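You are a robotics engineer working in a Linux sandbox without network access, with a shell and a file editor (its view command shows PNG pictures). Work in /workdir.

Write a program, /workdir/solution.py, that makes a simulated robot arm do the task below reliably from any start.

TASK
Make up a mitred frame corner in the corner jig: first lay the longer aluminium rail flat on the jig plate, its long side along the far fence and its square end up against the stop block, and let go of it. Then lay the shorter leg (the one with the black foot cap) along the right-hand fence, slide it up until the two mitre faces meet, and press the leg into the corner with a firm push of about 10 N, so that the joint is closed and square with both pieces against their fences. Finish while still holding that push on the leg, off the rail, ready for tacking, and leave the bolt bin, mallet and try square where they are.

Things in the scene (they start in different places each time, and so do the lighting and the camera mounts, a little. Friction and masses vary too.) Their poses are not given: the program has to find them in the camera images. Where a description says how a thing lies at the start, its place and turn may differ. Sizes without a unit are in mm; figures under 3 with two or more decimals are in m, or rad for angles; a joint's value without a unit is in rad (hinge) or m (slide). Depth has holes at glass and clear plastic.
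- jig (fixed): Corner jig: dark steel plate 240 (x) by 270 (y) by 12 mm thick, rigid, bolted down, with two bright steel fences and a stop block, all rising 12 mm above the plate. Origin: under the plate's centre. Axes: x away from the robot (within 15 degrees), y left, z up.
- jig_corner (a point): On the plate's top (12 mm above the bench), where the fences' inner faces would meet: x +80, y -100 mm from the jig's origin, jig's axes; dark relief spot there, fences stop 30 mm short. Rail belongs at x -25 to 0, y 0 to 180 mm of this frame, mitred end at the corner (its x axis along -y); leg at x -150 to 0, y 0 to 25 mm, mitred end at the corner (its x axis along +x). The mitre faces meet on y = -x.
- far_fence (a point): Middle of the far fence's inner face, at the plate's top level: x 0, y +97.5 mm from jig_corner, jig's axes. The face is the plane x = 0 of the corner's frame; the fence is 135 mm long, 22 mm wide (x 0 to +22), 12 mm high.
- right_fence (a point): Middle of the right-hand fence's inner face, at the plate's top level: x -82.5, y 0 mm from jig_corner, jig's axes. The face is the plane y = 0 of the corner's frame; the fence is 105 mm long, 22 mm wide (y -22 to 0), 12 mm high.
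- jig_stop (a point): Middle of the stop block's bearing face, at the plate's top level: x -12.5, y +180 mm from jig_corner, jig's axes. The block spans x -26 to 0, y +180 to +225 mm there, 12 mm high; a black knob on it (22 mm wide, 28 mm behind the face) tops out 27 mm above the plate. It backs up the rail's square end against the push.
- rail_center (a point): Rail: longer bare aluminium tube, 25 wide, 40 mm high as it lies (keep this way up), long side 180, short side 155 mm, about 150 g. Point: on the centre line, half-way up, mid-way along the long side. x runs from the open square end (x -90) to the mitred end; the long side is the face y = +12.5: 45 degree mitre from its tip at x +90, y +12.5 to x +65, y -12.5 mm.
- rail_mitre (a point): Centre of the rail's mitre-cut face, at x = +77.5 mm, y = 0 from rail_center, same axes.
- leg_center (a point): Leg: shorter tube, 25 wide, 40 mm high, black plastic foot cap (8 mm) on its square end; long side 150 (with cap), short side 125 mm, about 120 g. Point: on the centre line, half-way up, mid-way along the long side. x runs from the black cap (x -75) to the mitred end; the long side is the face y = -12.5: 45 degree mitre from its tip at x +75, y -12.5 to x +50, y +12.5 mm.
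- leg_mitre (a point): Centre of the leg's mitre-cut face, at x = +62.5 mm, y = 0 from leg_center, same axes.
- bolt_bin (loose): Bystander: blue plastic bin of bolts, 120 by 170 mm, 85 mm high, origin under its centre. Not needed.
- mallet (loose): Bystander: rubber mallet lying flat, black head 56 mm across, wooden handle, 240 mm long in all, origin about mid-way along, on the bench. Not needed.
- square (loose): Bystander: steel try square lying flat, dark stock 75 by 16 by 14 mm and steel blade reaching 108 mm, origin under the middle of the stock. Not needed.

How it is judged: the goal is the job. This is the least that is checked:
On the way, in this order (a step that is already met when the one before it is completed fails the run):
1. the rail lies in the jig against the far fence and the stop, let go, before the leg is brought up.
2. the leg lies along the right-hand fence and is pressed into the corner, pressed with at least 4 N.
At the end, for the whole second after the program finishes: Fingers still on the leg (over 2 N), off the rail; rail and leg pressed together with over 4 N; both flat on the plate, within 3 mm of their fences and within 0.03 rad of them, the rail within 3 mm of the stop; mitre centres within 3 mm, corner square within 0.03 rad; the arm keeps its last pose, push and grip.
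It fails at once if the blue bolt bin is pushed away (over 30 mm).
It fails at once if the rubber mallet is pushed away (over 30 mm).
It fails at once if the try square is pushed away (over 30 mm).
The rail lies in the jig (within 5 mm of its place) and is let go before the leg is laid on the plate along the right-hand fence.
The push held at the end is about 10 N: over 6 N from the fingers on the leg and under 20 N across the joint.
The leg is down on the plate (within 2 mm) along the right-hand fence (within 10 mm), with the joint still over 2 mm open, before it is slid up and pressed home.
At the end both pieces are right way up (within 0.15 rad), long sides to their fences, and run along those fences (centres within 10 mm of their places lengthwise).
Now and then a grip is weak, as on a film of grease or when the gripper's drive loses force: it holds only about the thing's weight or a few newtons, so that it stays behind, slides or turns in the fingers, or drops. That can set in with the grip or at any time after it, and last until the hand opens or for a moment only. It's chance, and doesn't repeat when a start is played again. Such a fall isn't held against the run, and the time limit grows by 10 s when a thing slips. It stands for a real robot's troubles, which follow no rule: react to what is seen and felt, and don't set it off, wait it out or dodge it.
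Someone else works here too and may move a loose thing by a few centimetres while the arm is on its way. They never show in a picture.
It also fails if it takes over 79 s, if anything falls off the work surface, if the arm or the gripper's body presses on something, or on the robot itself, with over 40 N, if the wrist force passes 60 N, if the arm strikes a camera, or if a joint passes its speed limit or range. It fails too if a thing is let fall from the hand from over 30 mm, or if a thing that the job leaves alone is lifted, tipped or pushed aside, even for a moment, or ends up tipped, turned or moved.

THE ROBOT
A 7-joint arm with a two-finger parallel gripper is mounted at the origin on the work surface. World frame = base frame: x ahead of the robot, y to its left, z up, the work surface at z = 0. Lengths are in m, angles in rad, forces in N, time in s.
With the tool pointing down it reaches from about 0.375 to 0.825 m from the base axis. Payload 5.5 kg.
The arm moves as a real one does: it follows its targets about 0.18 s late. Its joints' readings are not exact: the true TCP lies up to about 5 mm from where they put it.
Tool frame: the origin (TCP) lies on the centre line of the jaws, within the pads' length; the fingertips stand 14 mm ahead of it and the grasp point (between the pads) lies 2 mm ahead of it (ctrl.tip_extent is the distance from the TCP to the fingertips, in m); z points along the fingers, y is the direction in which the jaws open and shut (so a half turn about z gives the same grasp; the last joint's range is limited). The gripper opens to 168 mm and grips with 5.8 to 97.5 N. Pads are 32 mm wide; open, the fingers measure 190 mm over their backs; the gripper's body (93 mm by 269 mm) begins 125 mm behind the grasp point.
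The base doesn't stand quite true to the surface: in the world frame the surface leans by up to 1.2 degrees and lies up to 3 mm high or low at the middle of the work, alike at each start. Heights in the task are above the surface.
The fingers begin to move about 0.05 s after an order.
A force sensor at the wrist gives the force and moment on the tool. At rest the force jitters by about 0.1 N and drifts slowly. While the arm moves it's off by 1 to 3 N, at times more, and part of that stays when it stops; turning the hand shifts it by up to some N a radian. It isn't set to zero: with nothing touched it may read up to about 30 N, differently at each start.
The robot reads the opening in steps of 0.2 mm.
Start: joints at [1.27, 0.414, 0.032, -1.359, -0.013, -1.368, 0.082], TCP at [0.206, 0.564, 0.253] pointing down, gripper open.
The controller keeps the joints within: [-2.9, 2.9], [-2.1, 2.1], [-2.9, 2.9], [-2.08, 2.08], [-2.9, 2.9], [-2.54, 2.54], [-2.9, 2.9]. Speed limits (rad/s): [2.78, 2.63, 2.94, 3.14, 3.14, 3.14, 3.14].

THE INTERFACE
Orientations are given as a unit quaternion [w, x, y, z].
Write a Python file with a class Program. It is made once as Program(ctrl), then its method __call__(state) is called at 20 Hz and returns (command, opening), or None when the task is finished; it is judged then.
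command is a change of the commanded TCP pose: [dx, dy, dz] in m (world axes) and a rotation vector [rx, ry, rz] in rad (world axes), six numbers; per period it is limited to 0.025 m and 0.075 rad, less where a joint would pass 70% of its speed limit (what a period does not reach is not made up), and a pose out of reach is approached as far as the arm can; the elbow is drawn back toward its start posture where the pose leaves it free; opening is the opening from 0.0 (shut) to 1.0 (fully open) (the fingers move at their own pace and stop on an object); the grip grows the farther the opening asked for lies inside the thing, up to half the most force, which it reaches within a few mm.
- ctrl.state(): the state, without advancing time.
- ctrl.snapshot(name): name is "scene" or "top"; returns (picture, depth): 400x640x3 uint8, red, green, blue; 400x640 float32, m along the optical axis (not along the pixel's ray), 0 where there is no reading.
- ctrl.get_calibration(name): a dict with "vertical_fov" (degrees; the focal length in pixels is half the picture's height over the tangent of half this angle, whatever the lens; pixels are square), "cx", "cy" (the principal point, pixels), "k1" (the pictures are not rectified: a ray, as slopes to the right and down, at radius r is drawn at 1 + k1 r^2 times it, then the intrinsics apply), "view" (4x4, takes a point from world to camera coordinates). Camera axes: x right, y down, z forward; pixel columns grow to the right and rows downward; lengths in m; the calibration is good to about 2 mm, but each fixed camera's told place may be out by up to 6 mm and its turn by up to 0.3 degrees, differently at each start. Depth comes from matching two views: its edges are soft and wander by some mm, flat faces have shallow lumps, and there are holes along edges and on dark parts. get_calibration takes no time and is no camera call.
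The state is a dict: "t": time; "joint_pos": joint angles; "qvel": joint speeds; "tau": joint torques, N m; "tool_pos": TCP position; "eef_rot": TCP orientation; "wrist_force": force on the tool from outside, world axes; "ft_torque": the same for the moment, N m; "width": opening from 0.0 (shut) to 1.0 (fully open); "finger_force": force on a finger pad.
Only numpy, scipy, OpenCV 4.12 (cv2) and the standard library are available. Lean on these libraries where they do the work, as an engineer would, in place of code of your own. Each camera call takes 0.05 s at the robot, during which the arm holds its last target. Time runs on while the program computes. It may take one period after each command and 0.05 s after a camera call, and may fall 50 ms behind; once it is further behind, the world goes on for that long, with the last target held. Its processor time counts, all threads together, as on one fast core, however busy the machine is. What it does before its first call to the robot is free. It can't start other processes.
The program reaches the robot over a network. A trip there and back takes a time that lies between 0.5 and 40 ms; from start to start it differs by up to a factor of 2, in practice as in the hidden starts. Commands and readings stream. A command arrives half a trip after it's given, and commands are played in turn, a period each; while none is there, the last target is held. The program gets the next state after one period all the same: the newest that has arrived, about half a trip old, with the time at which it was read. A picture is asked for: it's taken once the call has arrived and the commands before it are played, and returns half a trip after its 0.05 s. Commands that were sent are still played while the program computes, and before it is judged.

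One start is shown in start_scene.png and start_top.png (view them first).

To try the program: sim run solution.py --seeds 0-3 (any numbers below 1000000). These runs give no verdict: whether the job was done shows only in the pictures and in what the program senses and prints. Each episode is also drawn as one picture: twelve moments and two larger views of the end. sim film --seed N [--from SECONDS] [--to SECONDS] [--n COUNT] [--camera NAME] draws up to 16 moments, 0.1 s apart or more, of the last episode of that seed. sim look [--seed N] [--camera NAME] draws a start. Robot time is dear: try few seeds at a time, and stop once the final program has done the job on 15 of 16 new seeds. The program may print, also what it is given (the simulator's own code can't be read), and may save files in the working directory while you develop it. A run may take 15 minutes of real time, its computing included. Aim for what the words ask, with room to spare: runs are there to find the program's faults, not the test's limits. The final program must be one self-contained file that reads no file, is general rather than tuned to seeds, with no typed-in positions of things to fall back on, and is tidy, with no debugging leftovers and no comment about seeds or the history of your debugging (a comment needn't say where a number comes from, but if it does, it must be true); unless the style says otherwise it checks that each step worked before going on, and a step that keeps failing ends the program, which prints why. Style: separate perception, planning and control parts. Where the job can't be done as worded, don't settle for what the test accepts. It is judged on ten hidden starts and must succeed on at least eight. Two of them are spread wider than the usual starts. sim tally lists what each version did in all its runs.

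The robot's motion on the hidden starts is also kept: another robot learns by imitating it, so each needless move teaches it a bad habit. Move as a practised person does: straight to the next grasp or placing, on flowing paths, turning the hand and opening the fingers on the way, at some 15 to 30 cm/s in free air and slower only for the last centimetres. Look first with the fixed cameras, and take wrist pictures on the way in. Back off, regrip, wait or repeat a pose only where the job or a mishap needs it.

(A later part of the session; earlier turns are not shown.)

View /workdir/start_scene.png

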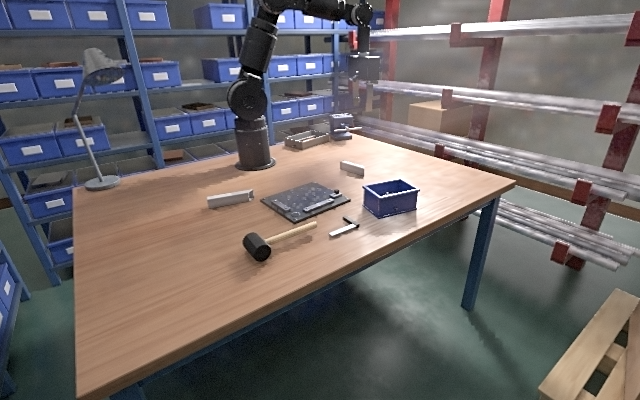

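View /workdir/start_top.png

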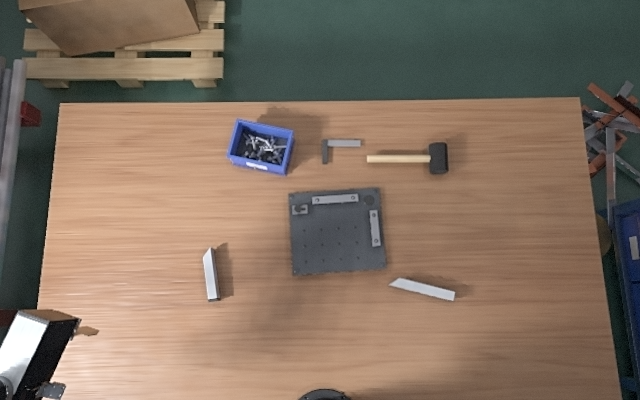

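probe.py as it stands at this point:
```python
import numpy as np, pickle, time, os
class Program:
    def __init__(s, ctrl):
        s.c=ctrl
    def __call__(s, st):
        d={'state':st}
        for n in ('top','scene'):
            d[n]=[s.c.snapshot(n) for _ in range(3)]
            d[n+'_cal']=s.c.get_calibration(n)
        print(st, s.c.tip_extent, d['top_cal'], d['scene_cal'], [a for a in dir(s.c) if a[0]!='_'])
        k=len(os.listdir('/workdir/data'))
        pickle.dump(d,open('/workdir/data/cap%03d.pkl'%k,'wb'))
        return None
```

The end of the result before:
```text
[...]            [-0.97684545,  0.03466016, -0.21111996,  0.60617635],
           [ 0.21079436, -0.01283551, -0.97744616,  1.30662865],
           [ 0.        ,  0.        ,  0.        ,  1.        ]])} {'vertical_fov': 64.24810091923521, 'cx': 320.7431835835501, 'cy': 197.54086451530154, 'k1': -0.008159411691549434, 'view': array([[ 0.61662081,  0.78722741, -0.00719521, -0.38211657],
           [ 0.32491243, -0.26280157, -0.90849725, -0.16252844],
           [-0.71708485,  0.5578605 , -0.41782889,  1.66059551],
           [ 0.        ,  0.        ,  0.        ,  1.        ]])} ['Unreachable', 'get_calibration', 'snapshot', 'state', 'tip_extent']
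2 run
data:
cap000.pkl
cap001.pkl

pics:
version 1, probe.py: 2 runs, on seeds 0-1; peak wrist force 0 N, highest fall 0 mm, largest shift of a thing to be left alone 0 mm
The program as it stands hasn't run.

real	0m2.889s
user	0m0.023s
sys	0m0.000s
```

```bash
cd /workdir; sim run probe.py --seeds 2-11 | grep seed; cat > viz.py <<'E'
import numpy as np, pickle, cv2, sys, glob
def cloud(dep,cal):
    f=200/np.tan(np.radians(cal['vertical_fov'])/2)
    u,v=np.meshgrid(np.arange(640),np.arange(400))
    xd=(u-cal['cx'])/f; yd=(v-cal['cy'])/f
    x,y=xd.copy(),yd.copy()
    for _ in range(8):
        s=1+cal['k1']*(x*x+y*y); x=xd/s; y=yd/s
    P=np.stack([x*dep,y*dep,dep],-1)
    T=np.linalg.inv(cal['view'])
    return P@T[:3,:3].T+T[:3,3]
if __name__=='__main__':
    fs=sorted(glob.glob('data/cap*.pkl'))
    ims=[pickle.load(open(f,'rb'))['top'][0][0][70:400,100:560,::-1] for f in fs]
    cv2.imwrite('pics/all.png',np.vstack([np.hstack(ims[i:i+4]) for i in range(0,12,4)]))
    d=pickle.load(open(fs[0],'rb'))
    out=[]
    for n,(y0,y1,x0,x1) in (('top',(160,330,180,480)),('scene',(130,300,150,450))):
        im,dep=d[n][0]
        P=cloud(dep,d[n+'_cal'])
        h=cv2.applyColorMap(np.clip((P[...,2]+.015)/.07*255,0,255).astype(np.uint8),cv2.COLORMAP_TURBO); h[dep==0]=0
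        out.append(np.hstack([cv2.resize(a[y0:y1,x0:x1],None,fx=3,fy=3,interpolation=cv2.INTER_NEAREST) for a in (im[...,::-1],h)]))
        print(n,np.linalg.inv(d[n+'_cal']['view'])[:3,3], np.std((d[n][1][1]-dep)[y0:y1,x0:x1][((dep>0)&(d[n][1][1]>0))[y0:y1,x0:x1]]), np.std(d[n][1][0].astype(float)-im))
    cv2.imwrite('pics/a.png',np.vstack(out))
E
python3 viz.py
```

View /workdir/pics/all.png

View /workdir/pics/a.png

```text
seed 2: ran (1.81 s)
seed 3: ran (1.79 s)
seed 4: ran (1.8 s)
seed 5: ran (1.74 s)
seed 6: ran (1.77 s)
seed 7: ran (1.72 s)
seed 8: ran (1.71 s)
seed 9: ran (1.74 s)
seed 10: ran (1.72 s)
seed 11: ran (1.8 s)
top [0.317756   0.02431185 1.40498559] 0.004975051 2.1941069812048184
scene [ 1.47921643 -0.66828073  0.54343872] 0.010007086 2.201790694489979
```

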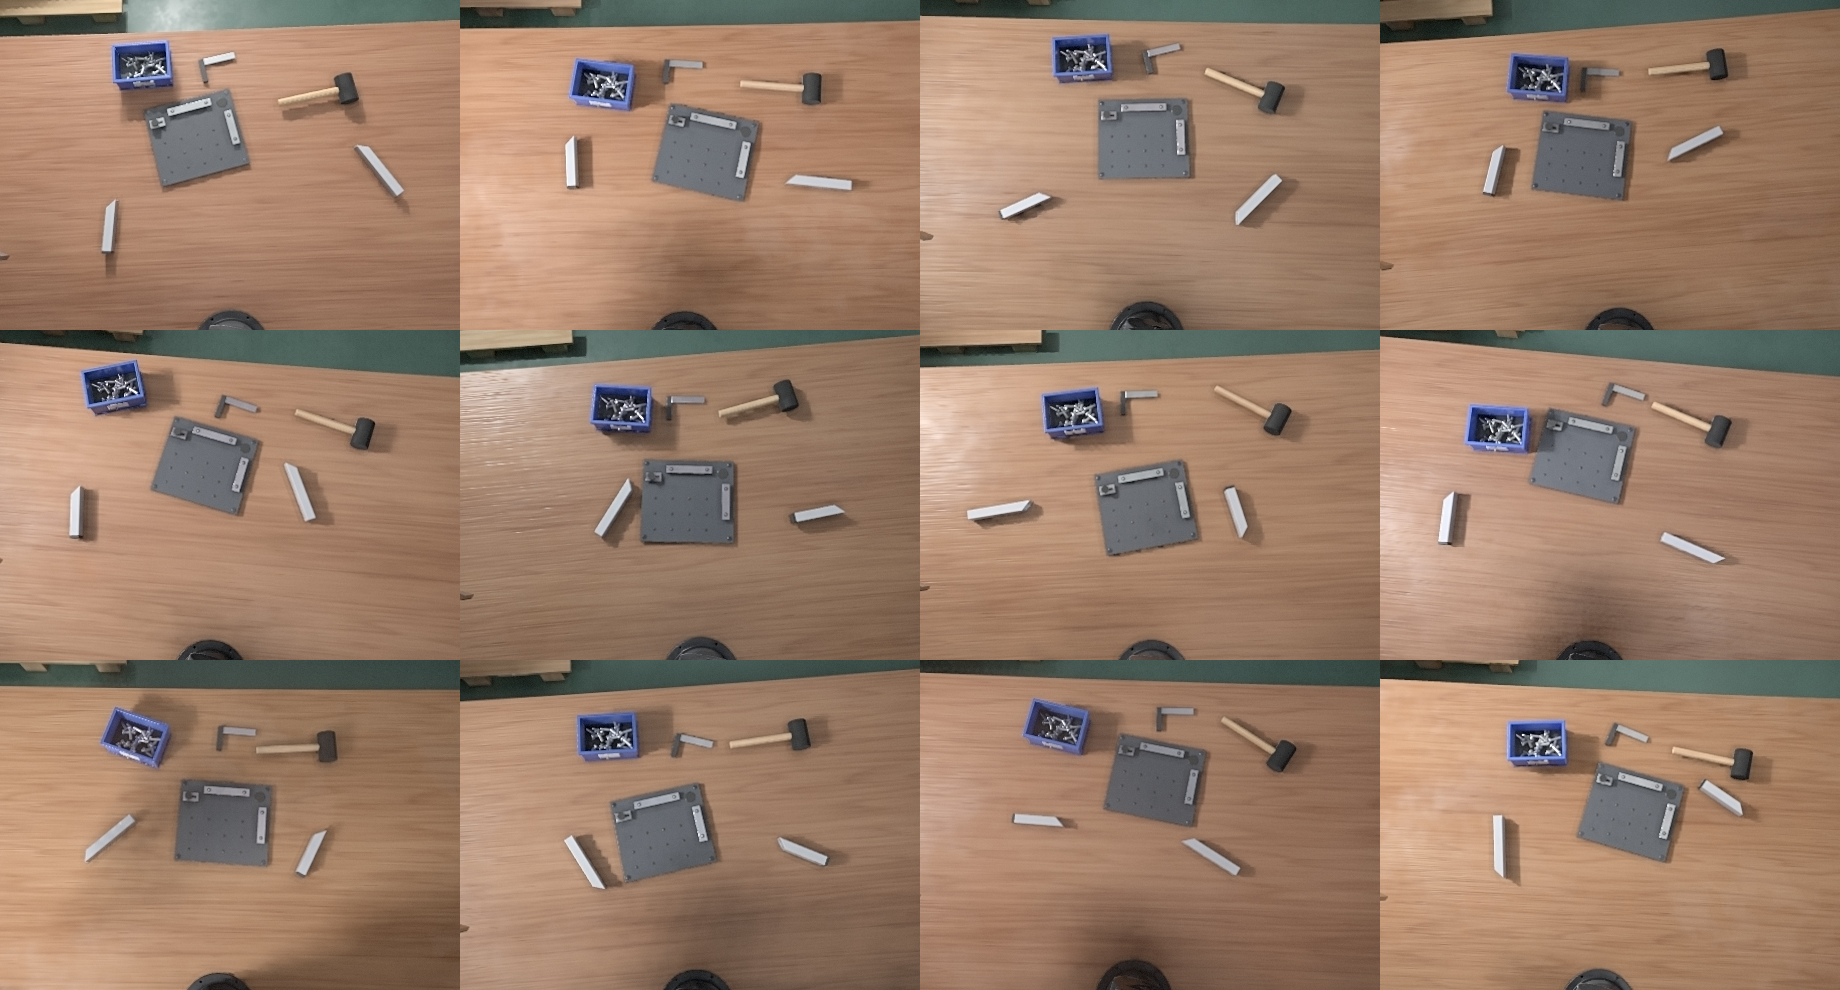

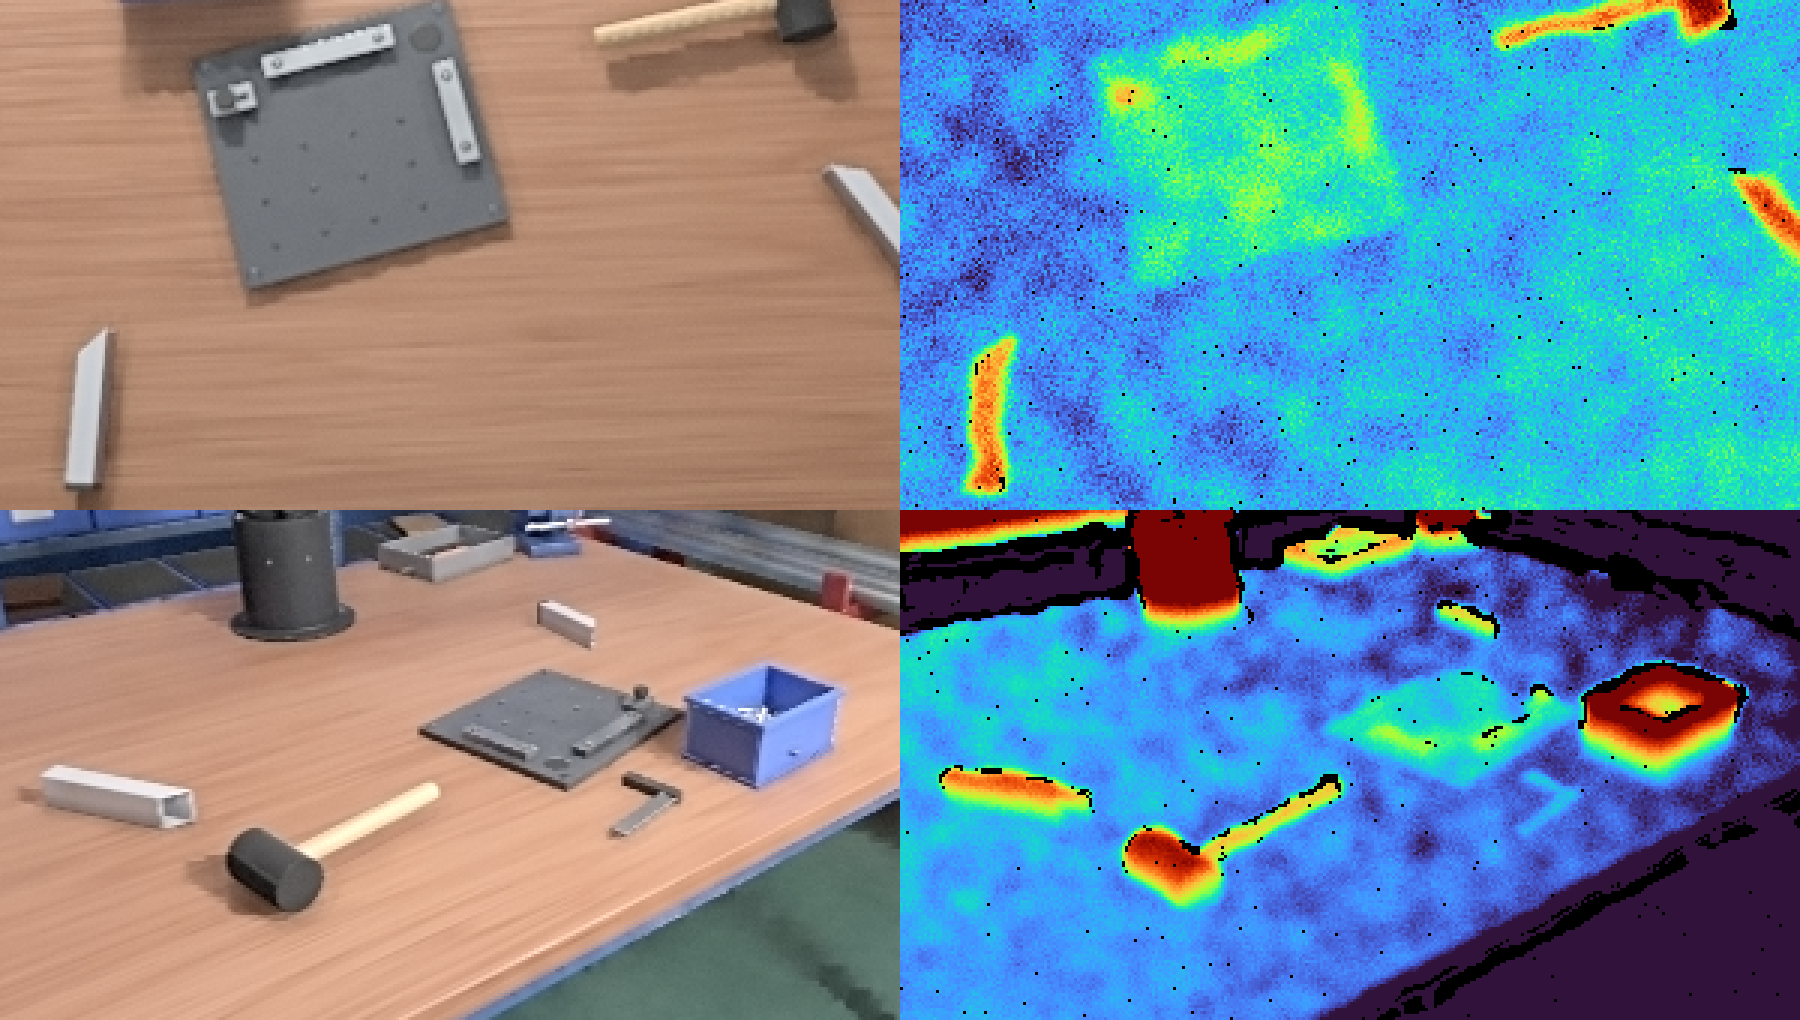

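```bash
cd /workdir; cat > v2.py <<'E'
import numpy as np, pickle, cv2, glob
from viz import cloud
fs=sorted(glob.glob('data/cap*.pkl'))
ims=[cv2.resize(pickle.load(open(f,'rb'))['scene'][0][0][120:290,140:460,::-1],None,fx=2,fy=2,interpolation=cv2.INTER_CUBIC) for f in fs]
cv2.imwrite('pics/all.png',np.vstack([np.hstack(ims[i:i+3]) for i in range(0,12,3)]))
ims=[cv2.resize(pickle.load(open(fs[i],'rb'))['top'][0][0][170:320,160:520,::-1],None,fx=5,fy=5,interpolation=cv2.INTER_NEAREST) for i in (5,8)]
cv2.imwrite('pics/a.png',np.vstack(ims))
for f in fs:
    d=pickle.load(open(f,'rb'))
    for n in ('top','scene'):
        im,dep=d[n][0]; P=cloud(dep,d[n+'_cal'])
        m=(dep>0)&(P[...,0]>.25)&(P[...,0]<.9)&(abs(P[...,1])<.5)&(abs(P[...,2])<.03)&(im[...,0]>im[...,2]*1.25)
        Q=P[m]; A=np.c_[Q[:,0]-.55,Q[:,1],np.ones(len(Q))]; k=np.ones(len(Q),bool)
        for _ in range(4):
            c=np.linalg.lstsq(A[k],Q[k,2],rcond=None)[0]; r=Q[:,2]-A@c; k=abs(r)<2.5*r[k].std()
        print(n,np.round(np.degrees(c[:2]),2),round(c[2]*1e3,1),round(r[k].std()*1e3,1),np.linalg.inv(d[n+'_cal']['view'])[:3,3].round(3),end=' | ')
    print()
E
python3 v2.py
```

View /workdir/pics/all.png

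View /workdir/pics/a.png

```text
top [-0.46 -0.61] 0.1 3.8 [0.318 0.024 1.405] | scene [-0.48 -0.66] -4.5 2.6 [ 1.479 -0.668  0.543] | 
top [-0.35 -0.78] 4.3 3.7 [0.335 0.013 1.384] | scene [-0.7  -0.66] 10.9 2.4 [ 1.477 -0.646  0.582] | 
top [-0.37 -1.04] 3.9 3.7 [0.342 0.025 1.411] | scene [-0.35 -0.87] -3.7 2.5 [ 1.495 -0.656  0.569] | 
top [-0.2  -0.85] 6.0 3.8 [0.329 0.041 1.41 ] | scene [-0.47 -0.47] -1.3 2.4 [ 1.496 -0.64   0.567] | 
top [-0.43 -0.8 ] -11.0 3.9 [0.319 0.011 1.409] | scene [-0.69 -0.72] 3.1 2.6 [ 1.493 -0.631  0.568] | 
top [-0.36 -0.73] -6.9 3.8 [0.328 0.036 1.396] | scene [-0.64 -0.85] 2.1 2.3 [ 1.483 -0.659  0.568] | 
top [-0.24 -0.88] -7.3 4.0 [0.328 0.024 1.41 ] | scene [-0.46 -0.57] 2.1 2.4 [ 1.484 -0.64   0.554] | 
top [-0.18 -0.88] 1.3 3.8 [0.314 0.015 1.389] | scene [-0.6  -0.63] 1.2 2.3 [ 1.471 -0.664  0.543] | 
top [-0.32 -1.09] -0.7 3.8 [0.355 0.01  1.398] | scene [-0.23 -0.83] -0.4 2.4 [ 1.478 -0.652  0.574] | 
top [-0.36 -0.82] 3.0 3.8 [0.35  0.033 1.401] | scene [-0.31 -1.  ] -9.0 2.3 [ 1.51  -0.648  0.542] | 
top [-0.41 -0.67] -2.4 3.9 [0.355 0.015 1.415] | scene [-0.35 -0.84] -1.3 2.5 [ 1.48  -0.642  0.566] | 
top [-0.46 -0.89] 0.4 3.9 [0.325 0.016 1.416] | scene [-0.62 -0.85] -0.1 2.6 [ 1.471 -0.63   0.566] |
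```

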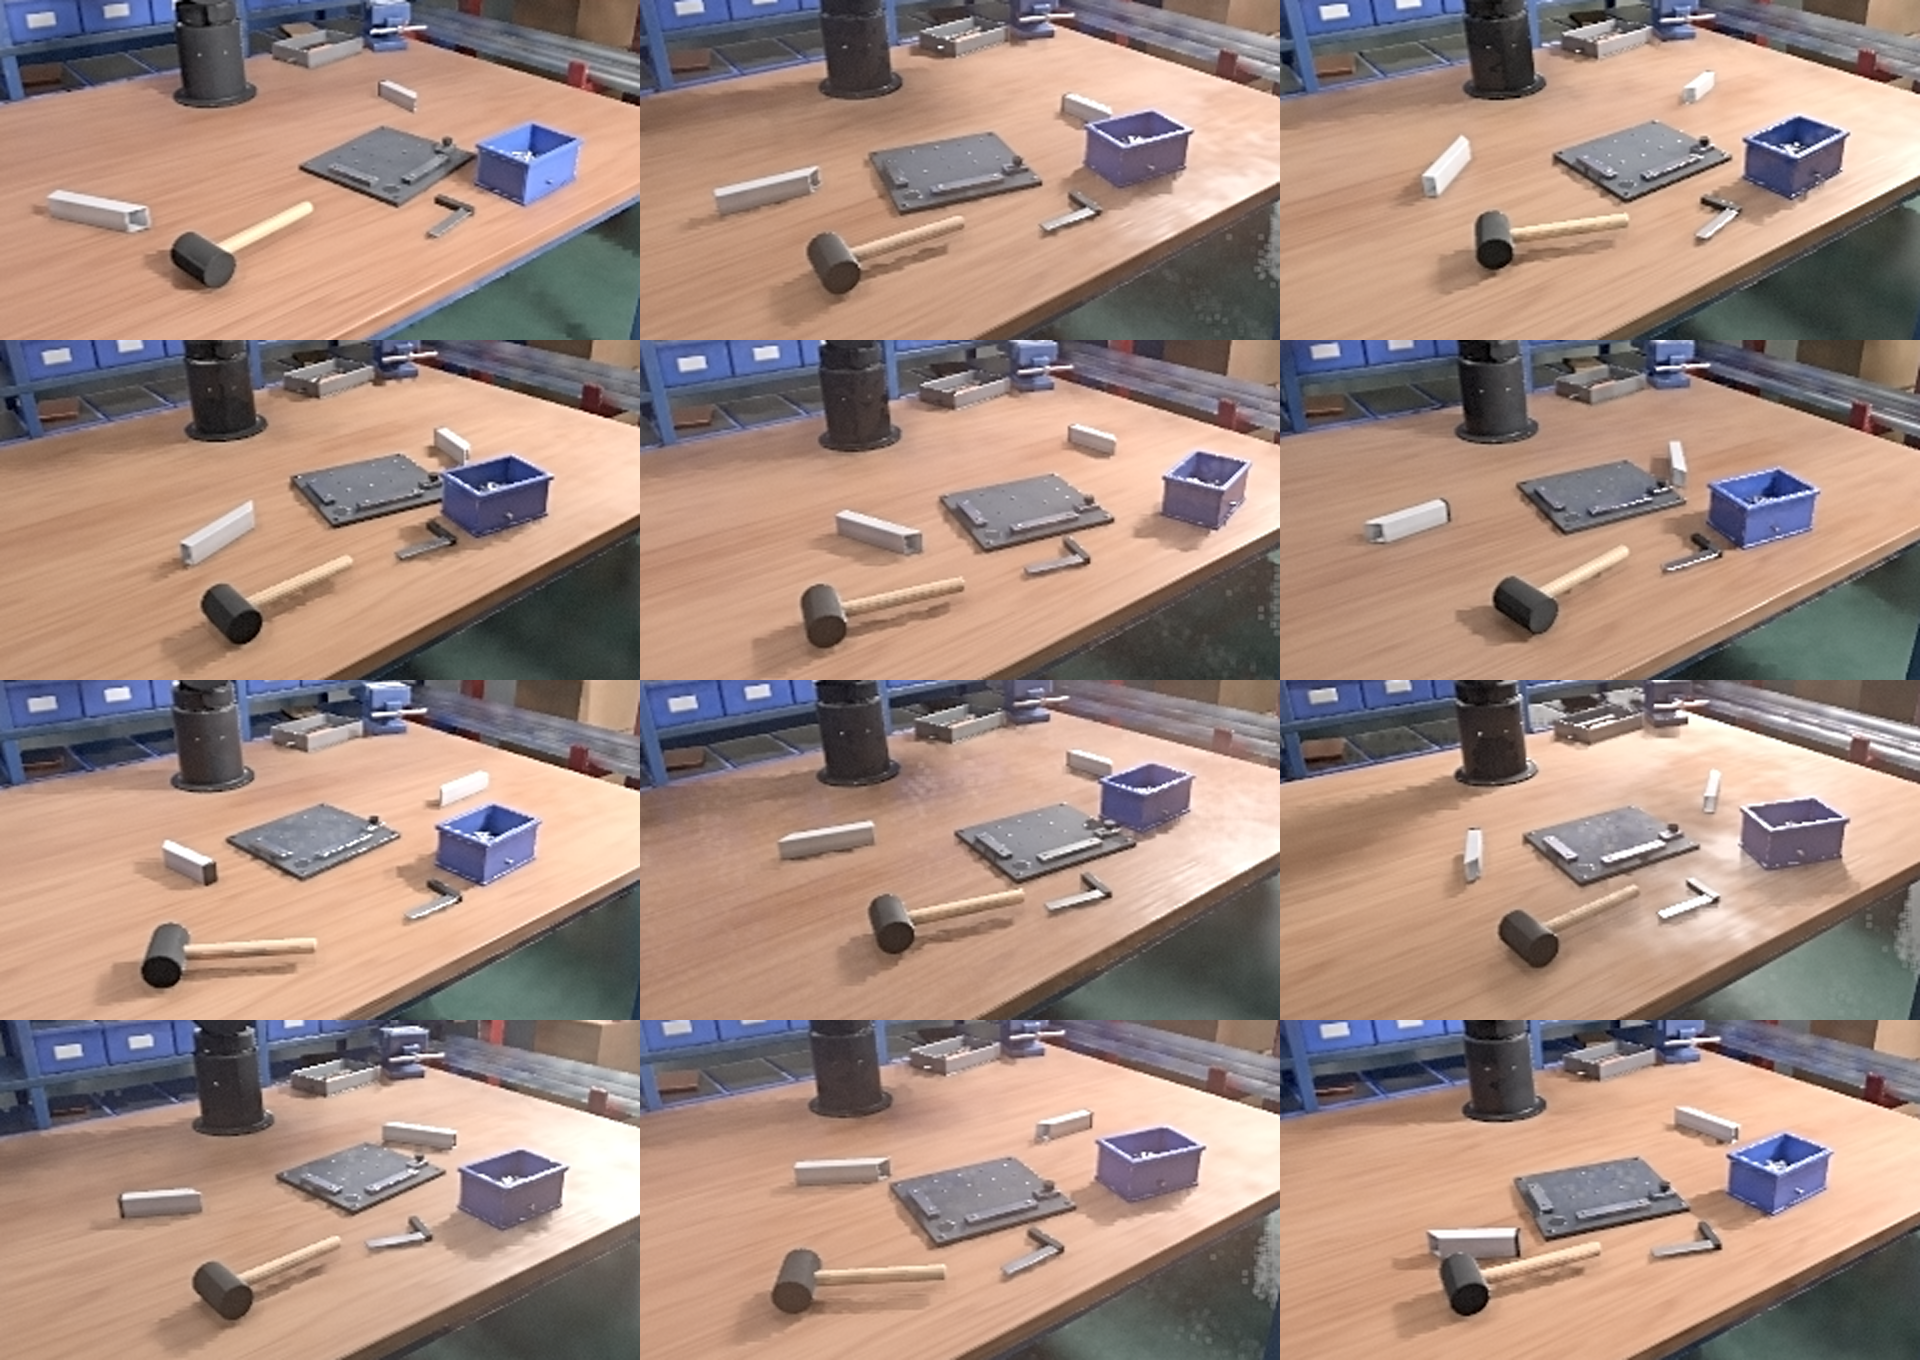

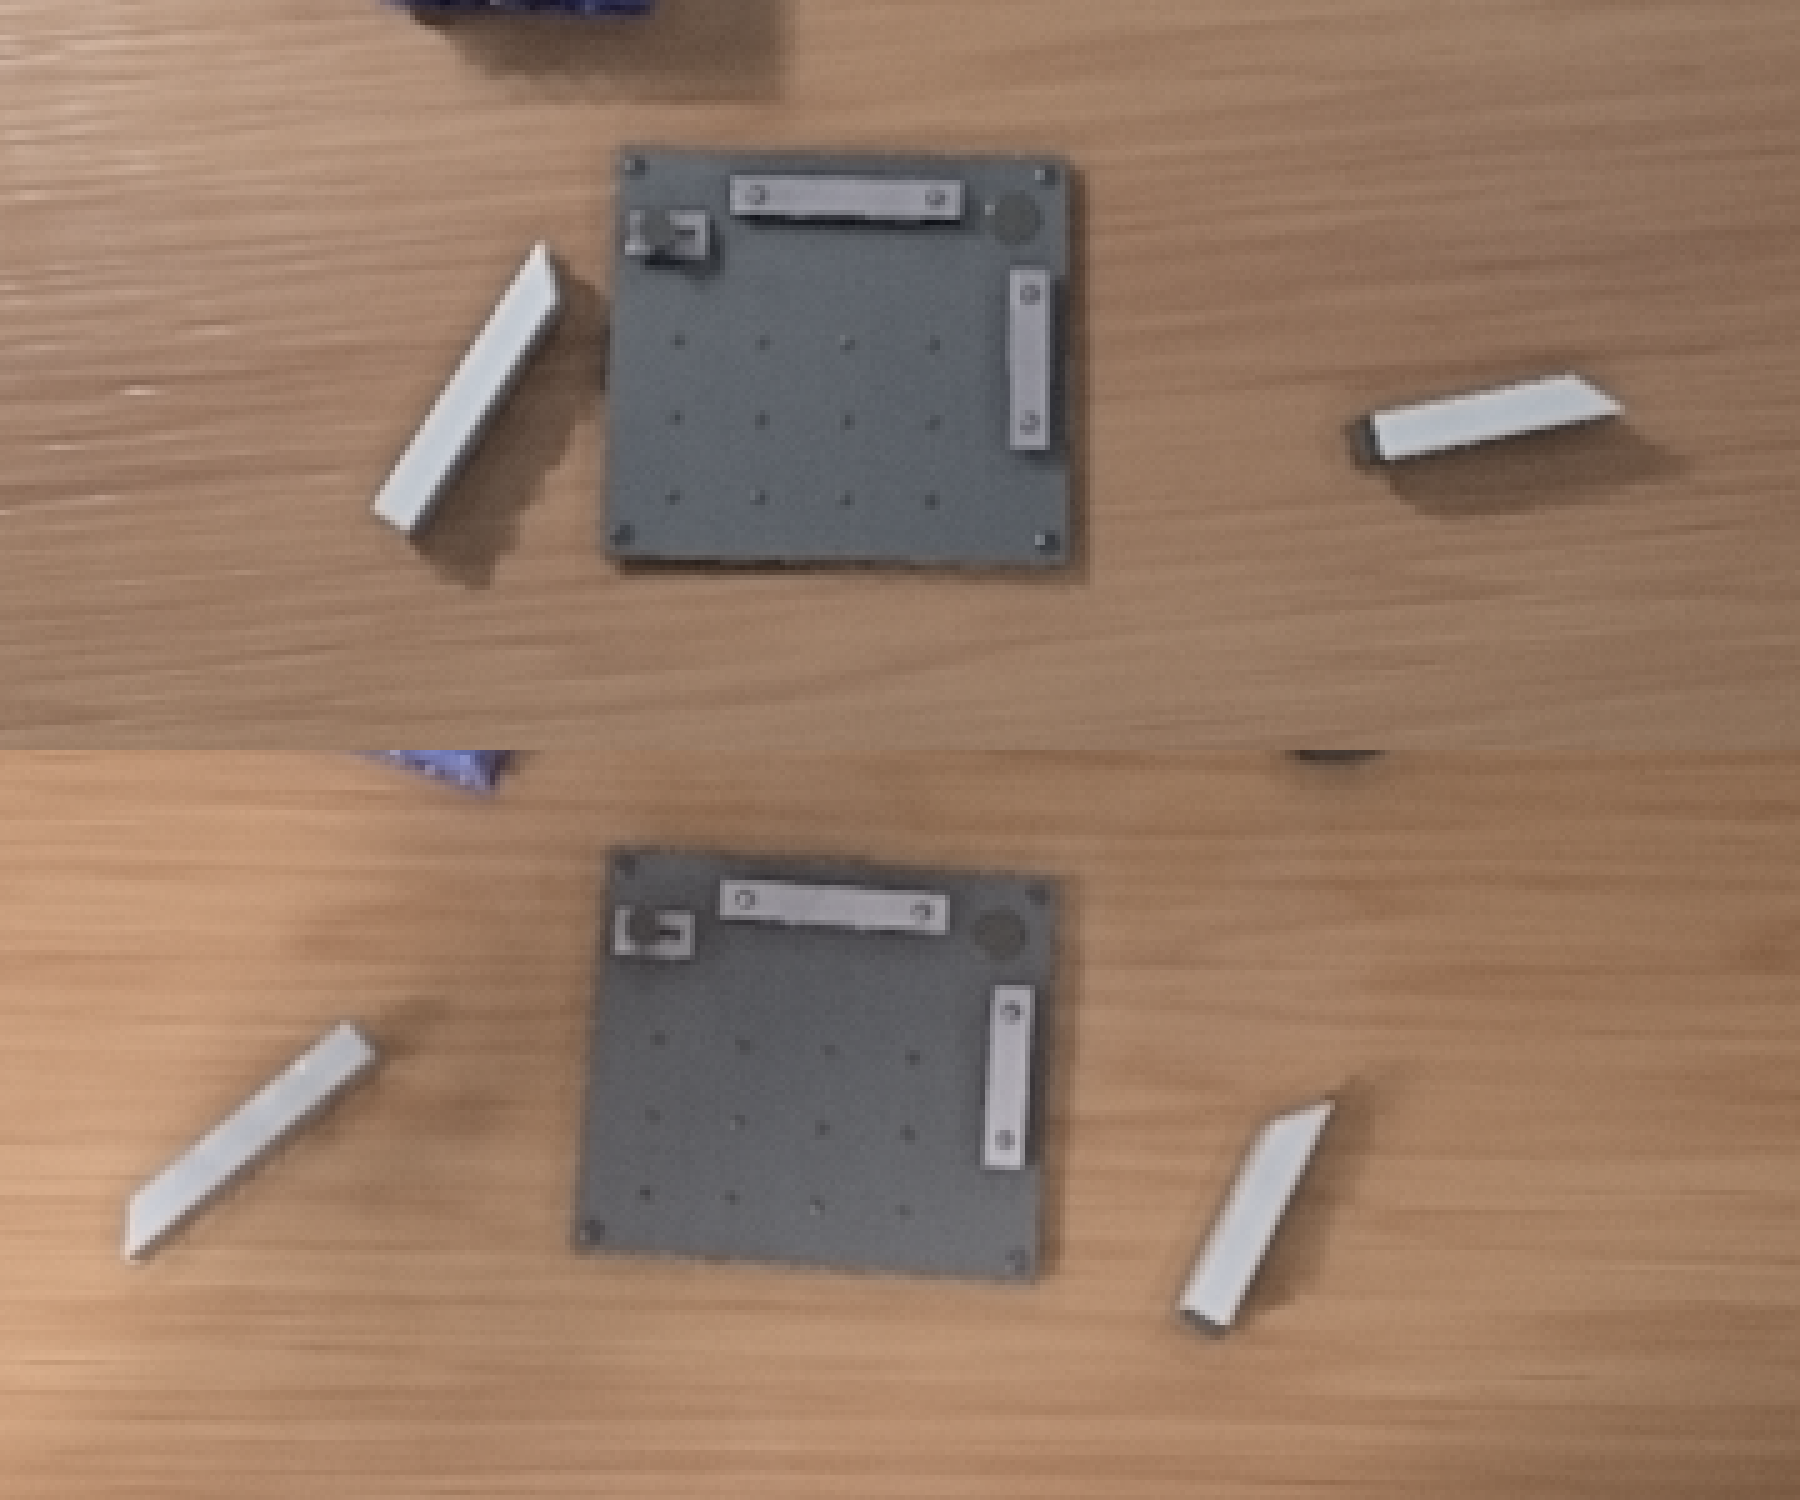

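```bash
cd /workdir; cat > per.py <<'E'
import cv2
import numpy as np
from scipy.spatial.transform import Rotation
cv2.setNumThreads(1)
MM=1e-3
TUBE_W,TUBE_H=.025,.040
PLATE_H=.012; FENCE_H=.012
def rot2(a):
    c,s=np.cos(a),np.sin(a); return np.array([[c,-s],[s,c]])
def wrap(a): return (a+np.pi)%(2*np.pi)-np.pi
def box(x0,x1,y0,y1): return np.array([[x0,y0],[x1,y0],[x1,y1],[x0,y1]])*MM
RAIL=np.array([[-90,-12.5],[65,-12.5],[90,12.5],[-90,12.5]])*MM
LEG=np.array([[-67,-12.5],[75,-12.5],[50,12.5],[-67,12.5]])*MM
PLATE=box(-200,40,-35,235); FAR=box(0,22,30,165); RIGHT=box(-135,-30,-22,0)

class Camera:
    def __init__(s,cal):
        s.f=200/np.tan(np.radians(cal['vertical_fov'])/2); s.c=np.array([cal['cx'],cal['cy']]); s.k1=cal['k1']
        s.set_view(np.array(cal['view']))
        d=(np.stack(np.meshgrid(np.arange(640),np.arange(400)),-1)-s.c).astype(np.float32)/np.float32(s.f)
        r=d
        for _ in range(3): r=d/(1+np.float32(s.k1)*(r*r).sum(-1,keepdims=True))
        s.rays=np.dstack([r,np.ones((400,640),np.float32)])
    def set_view(s,v):
        s.view=v; s.R=v[:3,:3]; s.pos=-s.R.T@v[:3,3]
    def project(s,p):
        q=(p-s.pos)@s.R.T; r=q[...,:2]/q[...,2:]
        return s.c+s.f*r*(1+s.k1*(r*r).sum(-1,keepdims=True)), q[...,2]
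    def cloud(s,dep,step=1):
        return (s.rays[::step,::step]*dep[::step,::step,None])@s.R+s.pos
    def on_plane(s,rows,cols,z):
        d=s.rays[rows,cols]@s.R
        return (s.pos+d*((z-s.pos[2])/d[...,2:]))[...,:2]
def plane(cam,dep):
    P=cam.cloud(dep,3).reshape(-1,3)
    P=P[(P[:,0]>.2)&(P[:,0]<.95)&(abs(P[:,1])<.55)&(abs(P[:,2])<.035)]
    A=np.c_[P[:,0]-.55,P[:,1],np.ones(len(P))]; k=np.ones(len(P),bool)
    for _ in range(5):
        c=np.linalg.lstsq(A[k],P[k,2],rcond=None)[0]; r=P[:,2]-A@c; k=abs(r)<2.2*r[k].std()
    return c
def sample(img,uv):
    m=uv.reshape(-1,uv.shape[-2],2).astype(np.float32)
    return cv2.remap(img,m,None,cv2.INTER_LINEAR,borderMode=cv2.BORDER_REPLICATE).reshape(uv.shape[:-1])
def outline(poly,z,gap=.004):
    pts=[];tan=[]
    for a,b in zip(poly,np.roll(poly,-1,0)):
        L=np.linalg.norm(b-a); n=max(2,int(L/gap)); t=np.linspace(.003/L,1-.003/L,n)
        pts.append(a+t[:,None]*(b-a)); tan.append(np.tile((b-a)/L,(n,1)))
    p=np.vstack(pts);t=np.vstack(tan)
    return np.c_[p,np.full(len(p),z)],np.c_[t,np.zeros(len(p))]
def put(pose,p):
    q=p.copy(); q[:,:2]=p[:,:2]@rot2(pose[2]).T+pose[:2]; return q
def fit(cam,F,pts,tan,pose,reach=(4,2.5,1.5,1.5),floor=6):
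    pose=np.array(pose,float)
    for R in reach:
        uv=cam.project(put(pose,pts))[0]; t=cam.project(put(pose,pts+tan*MM))[0]-uv
        n=np.c_[-t[:,1],t[:,0]]/np.linalg.norm(t,axis=1,keepdims=True)
        s=np.arange(-R,R+.01,.25)
        pr=sample(F,uv[:,None]+n[:,None]*np.r_[s[0]-.5,s[0]-.25,s,s[-1]+.25,s[-1]+.5][None,:,None])
        g=pr[:,:-4]-pr[:,4:]
        pk=g.max(1); i=g.argmax(1)
        w=np.clip(g-.5*pk[:,None],0,None)*(abs(s[None]-s[i][:,None])<=1.25)
        off=(w*s).sum(1)/(w.sum(1)+1e-9)
        J=np.stack([((cam.project(put(pose+d*1e-4,pts))[0]-uv)*n).sum(1)/1e-4 for d in np.eye(3)],1)
        w0=np.clip(pk/floor-1,0,1); d=np.zeros(3)
        for k in range(5):
            w=w0/(1+((off-J@d)/(.25*R if k else 1e3))**2)
            d=np.linalg.solve((J.T*w)@J+np.diag([100,100,1]),(J.T*w)@off)
        pose+=d
    return pose,(w0*(abs(off-J@d)<.7))
def feat(im):
    im=im.astype(np.float32); return im[...,2]-abs(im[...,0]-im[...,2])
E
cat > t1.py <<'E'
from per import *
import pickle,glob,time
def setup(d):
    cams={n:Camera(d[n+'_cal']) for n in ('top','scene')}
    pl={n:plane(cams[n],d[n][0][1]) for n in cams}
    sl=(pl['top'][:2]+pl['scene'][:2])/2
    R=Rotation.from_rotvec([sl[1],-sl[0],0]).as_matrix(); T=np.eye(4); T[:3,:3]=R; T[2,3]=-sl[0]*.55
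    for c in cams.values(): c.set_view(c.view@T)
    return cams,T
def detect(cam,im,dep):
    P=cam.cloud(dep); c=plane(cam,dep); H=P[...,2]-(c[0]*(P[...,0]-.55)+c[1]*P[...,1]+c[2]); H[dep==0]=np.nan
    f=im.astype(np.float32); chroma=cv2.GaussianBlur((f[...,0]-f[...,2])/(f[...,0]+f[...,2]+1),(0,0),.8)
    wood=np.median(chroma[abs(H)<.004]); B=f[...,2].copy(); F=feat(im)
    grey=(abs(chroma)<.45*wood)&~(H<-.03)
    out={}
    n,lab,st,_=cv2.connectedComponentsWithStats(cv2.morphologyEx(grey.astype(np.uint8),cv2.MORPH_OPEN,np.ones((3,3))))
    for i in range(1,n):
        if st[i,4]<4000: continue
        r,c=np.nonzero(cv2.morphologyEx((lab==i).astype(np.uint8),cv2.MORPH_OPEN,np.ones((21,21))))
        if len(r)<3000: continue
        ctr,sz,a=cv2.minAreaRect(cam.on_plane(r,c,.012).astype(np.float32))
        if not(.2<min(sz) and max(sz)<.32): continue
        yaw=(np.radians(a)+np.pi/4)%(np.pi/2)-np.pi/4
        p=np.r_[ctr+rot2(yaw)@[.08,-.1],yaw]
        a,b=outline(FAR,.024),outline(RIGHT,.024)
        pose,ok=fit(cam,B,np.vstack([a[0],b[0]]),np.vstack([a[1],b[1]]),p)
        out['jig']=(pose,ok.mean(),np.round((pose-p)*1e3,1))
    m=(abs(chroma)<.5*wood)&(cv2.medianBlur(np.nan_to_num(H,nan=.04).astype(np.float32),3)>.018)&(F>1.25*np.median(B[abs(H)<.004]))
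    n,lab,st,_=cv2.connectedComponentsWithStats(m.astype(np.uint8))
    for i in range(1,n):
        if not 150<st[i,4]<1200: continue
        r,c=np.nonzero(lab==i); ctr,sz,a=cv2.minAreaRect(cam.on_plane(r,c,.04).astype(np.float32))
        if not(.1<max(sz)<.22 and min(sz)<.05): continue
        yaw=np.radians(a)+(np.pi/2 if sz[1]>sz[0] else 0)
        sc=[]
        for nm,poly in (('rail',RAIL),('leg',LEG)):
            for y in (yaw,yaw+np.pi):
                pts,tan=outline(poly,.04)
                pose,ok=fit(cam,B,pts,tan,np.r_[ctr,wrap(y)])
                s=ok.mean(); sc.append(round(s,2))
                if nm not in out or s>out[nm][1]: out[nm]=(pose,s,sc)
    return out
if __name__=='__main__':
  ims=[]
  for f in sorted(glob.glob('data/cap*.pkl')):
    d=pickle.load(open(f,'rb')); cams,T=setup(d)
    t=time.time(); o=detect(cams['top'],*d['top'][0]); t=time.time()-t
    o2=detect(cams['top'],*d['top'][1])
    print(f,round(t,3))
    for k in o: print('  ',k,o[k][0].round(4),round(o[k][1],2),o[k][2],((o2[k][0]-o[k][0])*1e3).round(2))
    im=cv2.resize(d['scene'][0][0][...,::-1],None,fx=2,fy=2,interpolation=cv2.INTER_CUBIC)
    for k,polys in (('jig',[(PLATE,.012),(FAR,.024),(RIGHT,.024)]),('rail',[(RAIL,.04),(RAIL,0)]),('leg',[(LEG,.04),(LEG,0)])):
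        for p,z in polys:
            if k in o: cv2.polylines(im,[((cams['scene'].project(put(o[k][0],np.c_[p,np.full(4,z)]))[0]*2+.5)*16).astype(np.int32)],True,(0,255,0),1,cv2.LINE_AA,4)
    ims.append(im[240:580,280:920])
  cv2.imwrite('pics/all.png',np.vstack([np.hstack(ims[i:i+3]) for i in range(0,12,3)]))
E
python3 t1.py
```

View /workdir/pics/all.png

```text
data/cap000.pkl 0.045
   jig [0.6969 0.0121 0.2252] 0.99 [0.1 0.7 3.9] [-0.    0.03  0.26]
   rail [ 0.4801 -0.437   0.5857] 1.0 [np.float32(1.0), np.float32(0.84), np.float32(0.77), np.float32(0.82)] [0.01 0.02 0.18]
   leg [ 0.3426  0.3413 -0.0732] 1.0 [np.float32(0.71), np.float32(0.71), np.float32(0.79), np.float32(1.0)] [ 0.02 -0.01  0.22]
data/cap001.pkl 0.039
   jig [ 0.6058 -0.188  -0.244 ] 1.0 [1.  0.3 0.7] [-0.03 -0.01 -0.21]
   rail [ 0.4526 -0.386   1.4461] 0.97 [np.float32(0.97), np.float32(0.84), np.float32(0.76), np.float32(0.83)] [0.01 0.07 0.33]
   leg [0.5246 0.317  0.0691] 1.0 [np.float32(0.71), np.float32(0.71), np.float32(1.0), np.float32(0.82)] [-0.02 -0.    0.08]
data/cap002.pkl 0.04
   jig [ 0.6575 -0.0789  0.0422] 0.99 [ 3.3  0.8 15.2] [-0.01  0.01 -0.03]
   rail [0.3692 0.3507 2.012 ] 0.73 [np.float32(0.73), np.float32(0.7), np.float32(0.79), np.float32(0.99)] [-0.61  1.27 -0.03]
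   leg [ 0.3683  0.3529 -1.123 ] 0.99 [np.float32(0.73), np.float32(0.7), np.float32(0.79), np.float32(0.99)] [ 0.01 -0.01  0.33]
data/cap003.pkl 0.037
   jig [ 0.6116 -0.05   -0.2033] 0.99 [ 0.7 -0.3 -1.7] [0.03 0.03 0.29]
   rail [ 0.5551 -0.2662  1.9381] 0.96 [np.float32(0.96), np.float32(0.87), np.float32(0.77), np.float32(0.79)] [-0.   -0.03 -0.15]
   leg [ 0.5257  0.3238 -0.2723] 1.0 [np.float32(0.7), np.float32(0.71), np.float32(0.79), np.float32(1.0)] [-0.02  0.01  0.25]
data/cap004.pkl 0.039
   jig [ 0.6552 -0.0489 -0.213 ] 0.99 [ 0.3  1.  -1.4] [-0.04 -0.02 -0.32]
   rail [0.4336 0.4251 0.1166] 0.71 [np.float32(0.71), np.float32(0.68), np.float32(1.0), np.float32(0.78)] [ 0.4   0.05 -0.46]
   leg [0.4264 0.4243 0.1166] 1.0 [np.float32(0.71), np.float32(0.68), np.float32(1.0), np.float32(0.78)] [-0.03 -0.01  0.06]
data/cap005.pkl 0.034
   jig [ 0.5536 -0.1135 -0.1119] 1.0 [ 0.4 -1.   1.2] [-249.03  774.55  -60.06]
   rail [ 0.484   0.2031 -0.6314] 1.0 [np.float32(0.85), np.float32(1.0), np.float32(0.82), np.float32(0.74)] [-0.02  0.01 -0.13]
   leg [ 0.4138 -0.372  -1.4636] 1.0 [np.float32(0.68), np.float32(0.71), np.float32(0.79), np.float32(1.0)] [-0.    0.03  0.13]
data/cap006.pkl 0.035
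   jig [ 0.5787 -0.0881  0.137 ] 0.99 [0.8 0.9 3.3] [-0.01 -0.02 -0.37]
   rail [ 0.4914  0.4216 -1.447 ] 1.0 [np.float32(0.84), np.float32(1.0), np.float32(0.83), np.float32(0.83)] [-0.    0.06 -0.06]
   leg [0.5729 0.0101 1.7235] 0.87 [np.float32(0.66), np.float32(0.63), np.float32(0.87), np.float32(0.82)] [-81.64 410.73 -31.97]
data/cap007.pkl 0.039
   jig [ 0.6894 -0.0298 -0.1336] 1.0 [ 0.1 -0.5 -2.2] [0.04 0.03 0.15]
   rail [ 0.3767 -0.2567 -1.8795] 0.96 [np.float32(0.82), np.float32(0.96), np.float32(0.81), np.float32(0.77)] [-0.03 -0.07  0.03]
   leg [0.3989 0.4416 0.0458] 1.0 [np.float32(0.72), np.float32(0.71), np.float32(1.0), np.float32(0.79)] [-0.01  0.01 -0.03]
data/cap008.pkl 0.038
   jig [ 0.5981 -0.1165 -0.0599] 1.0 [ 0.4 -0.4 -6. ] [0.04 0.04 0.48]
   rail [0.4709 0.3198 2.2963] 0.99 [np.float32(0.99), np.float32(0.82), np.float32(0.77), np.float32(0.83)] [ 0.04 -0.03  0.15]
   leg [ 0.612  -0.0203 -1.6168] 0.85 [np.float32(0.68), np.float32(0.64), np.float32(0.81), np.float32(0.85)] [-143.92  343.26  770.95]
data/cap009.pkl 0.038
   jig [ 0.5907 -0.0311  0.1418] 0.96 [0.9 0.6 4. ] [0.01 0.   0.09]
   rail [ 0.419   0.2824 -2.6291] 1.0 [np.float32(0.84), np.float32(1.0), np.float32(0.82), np.float32(0.79)] [ 0.03  0.03 -0.18]
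   leg [0.4153 0.2803 0.5109] 0.82 [np.float32(0.84), np.float32(1.0), np.float32(0.82), np.float32(0.79)] [0.04 0.03 0.02]
data/cap010.pkl 0.034
   jig [ 0.6889 -0.1577 -0.1787] 1.0 [-0.6 -0.6 -9.6] [-0.01  0.02 -0.03]
   rail [ 0.4058 -0.2086  1.031 ] 0.97 [np.float32(0.97), np.float32(0.8), np.float32(0.74), np.float32(0.82)] [ 0.   -0.04 -0.3 ]
   leg [ 0.493   0.2937 -1.624 ] 1.0 [np.float32(0.68), np.float32(0.66), np.float32(0.78), np.float32(1.0)] [ 0.02  0.01 -0.09]
data/cap011.pkl 0.04
   jig [ 0.6056 -0.1874 -0.2337] 0.96 [ 0.1 -0.1 -2.3] [ 0.01 -0.01  0.11]
   rail [ 0.424   0.309  -3.0221] 1.0 [np.float32(0.82), np.float32(1.0), np.float32(0.82), np.float32(0.74)] [ 0.02 -0.    0.16]
   leg [ 0.6024 -0.3398 -2.1488] 0.99 [np.float32(0.7), np.float32(0.71), np.float32(0.79), np.float32(0.99)] [ 0.04 -0.   -0.01]
```

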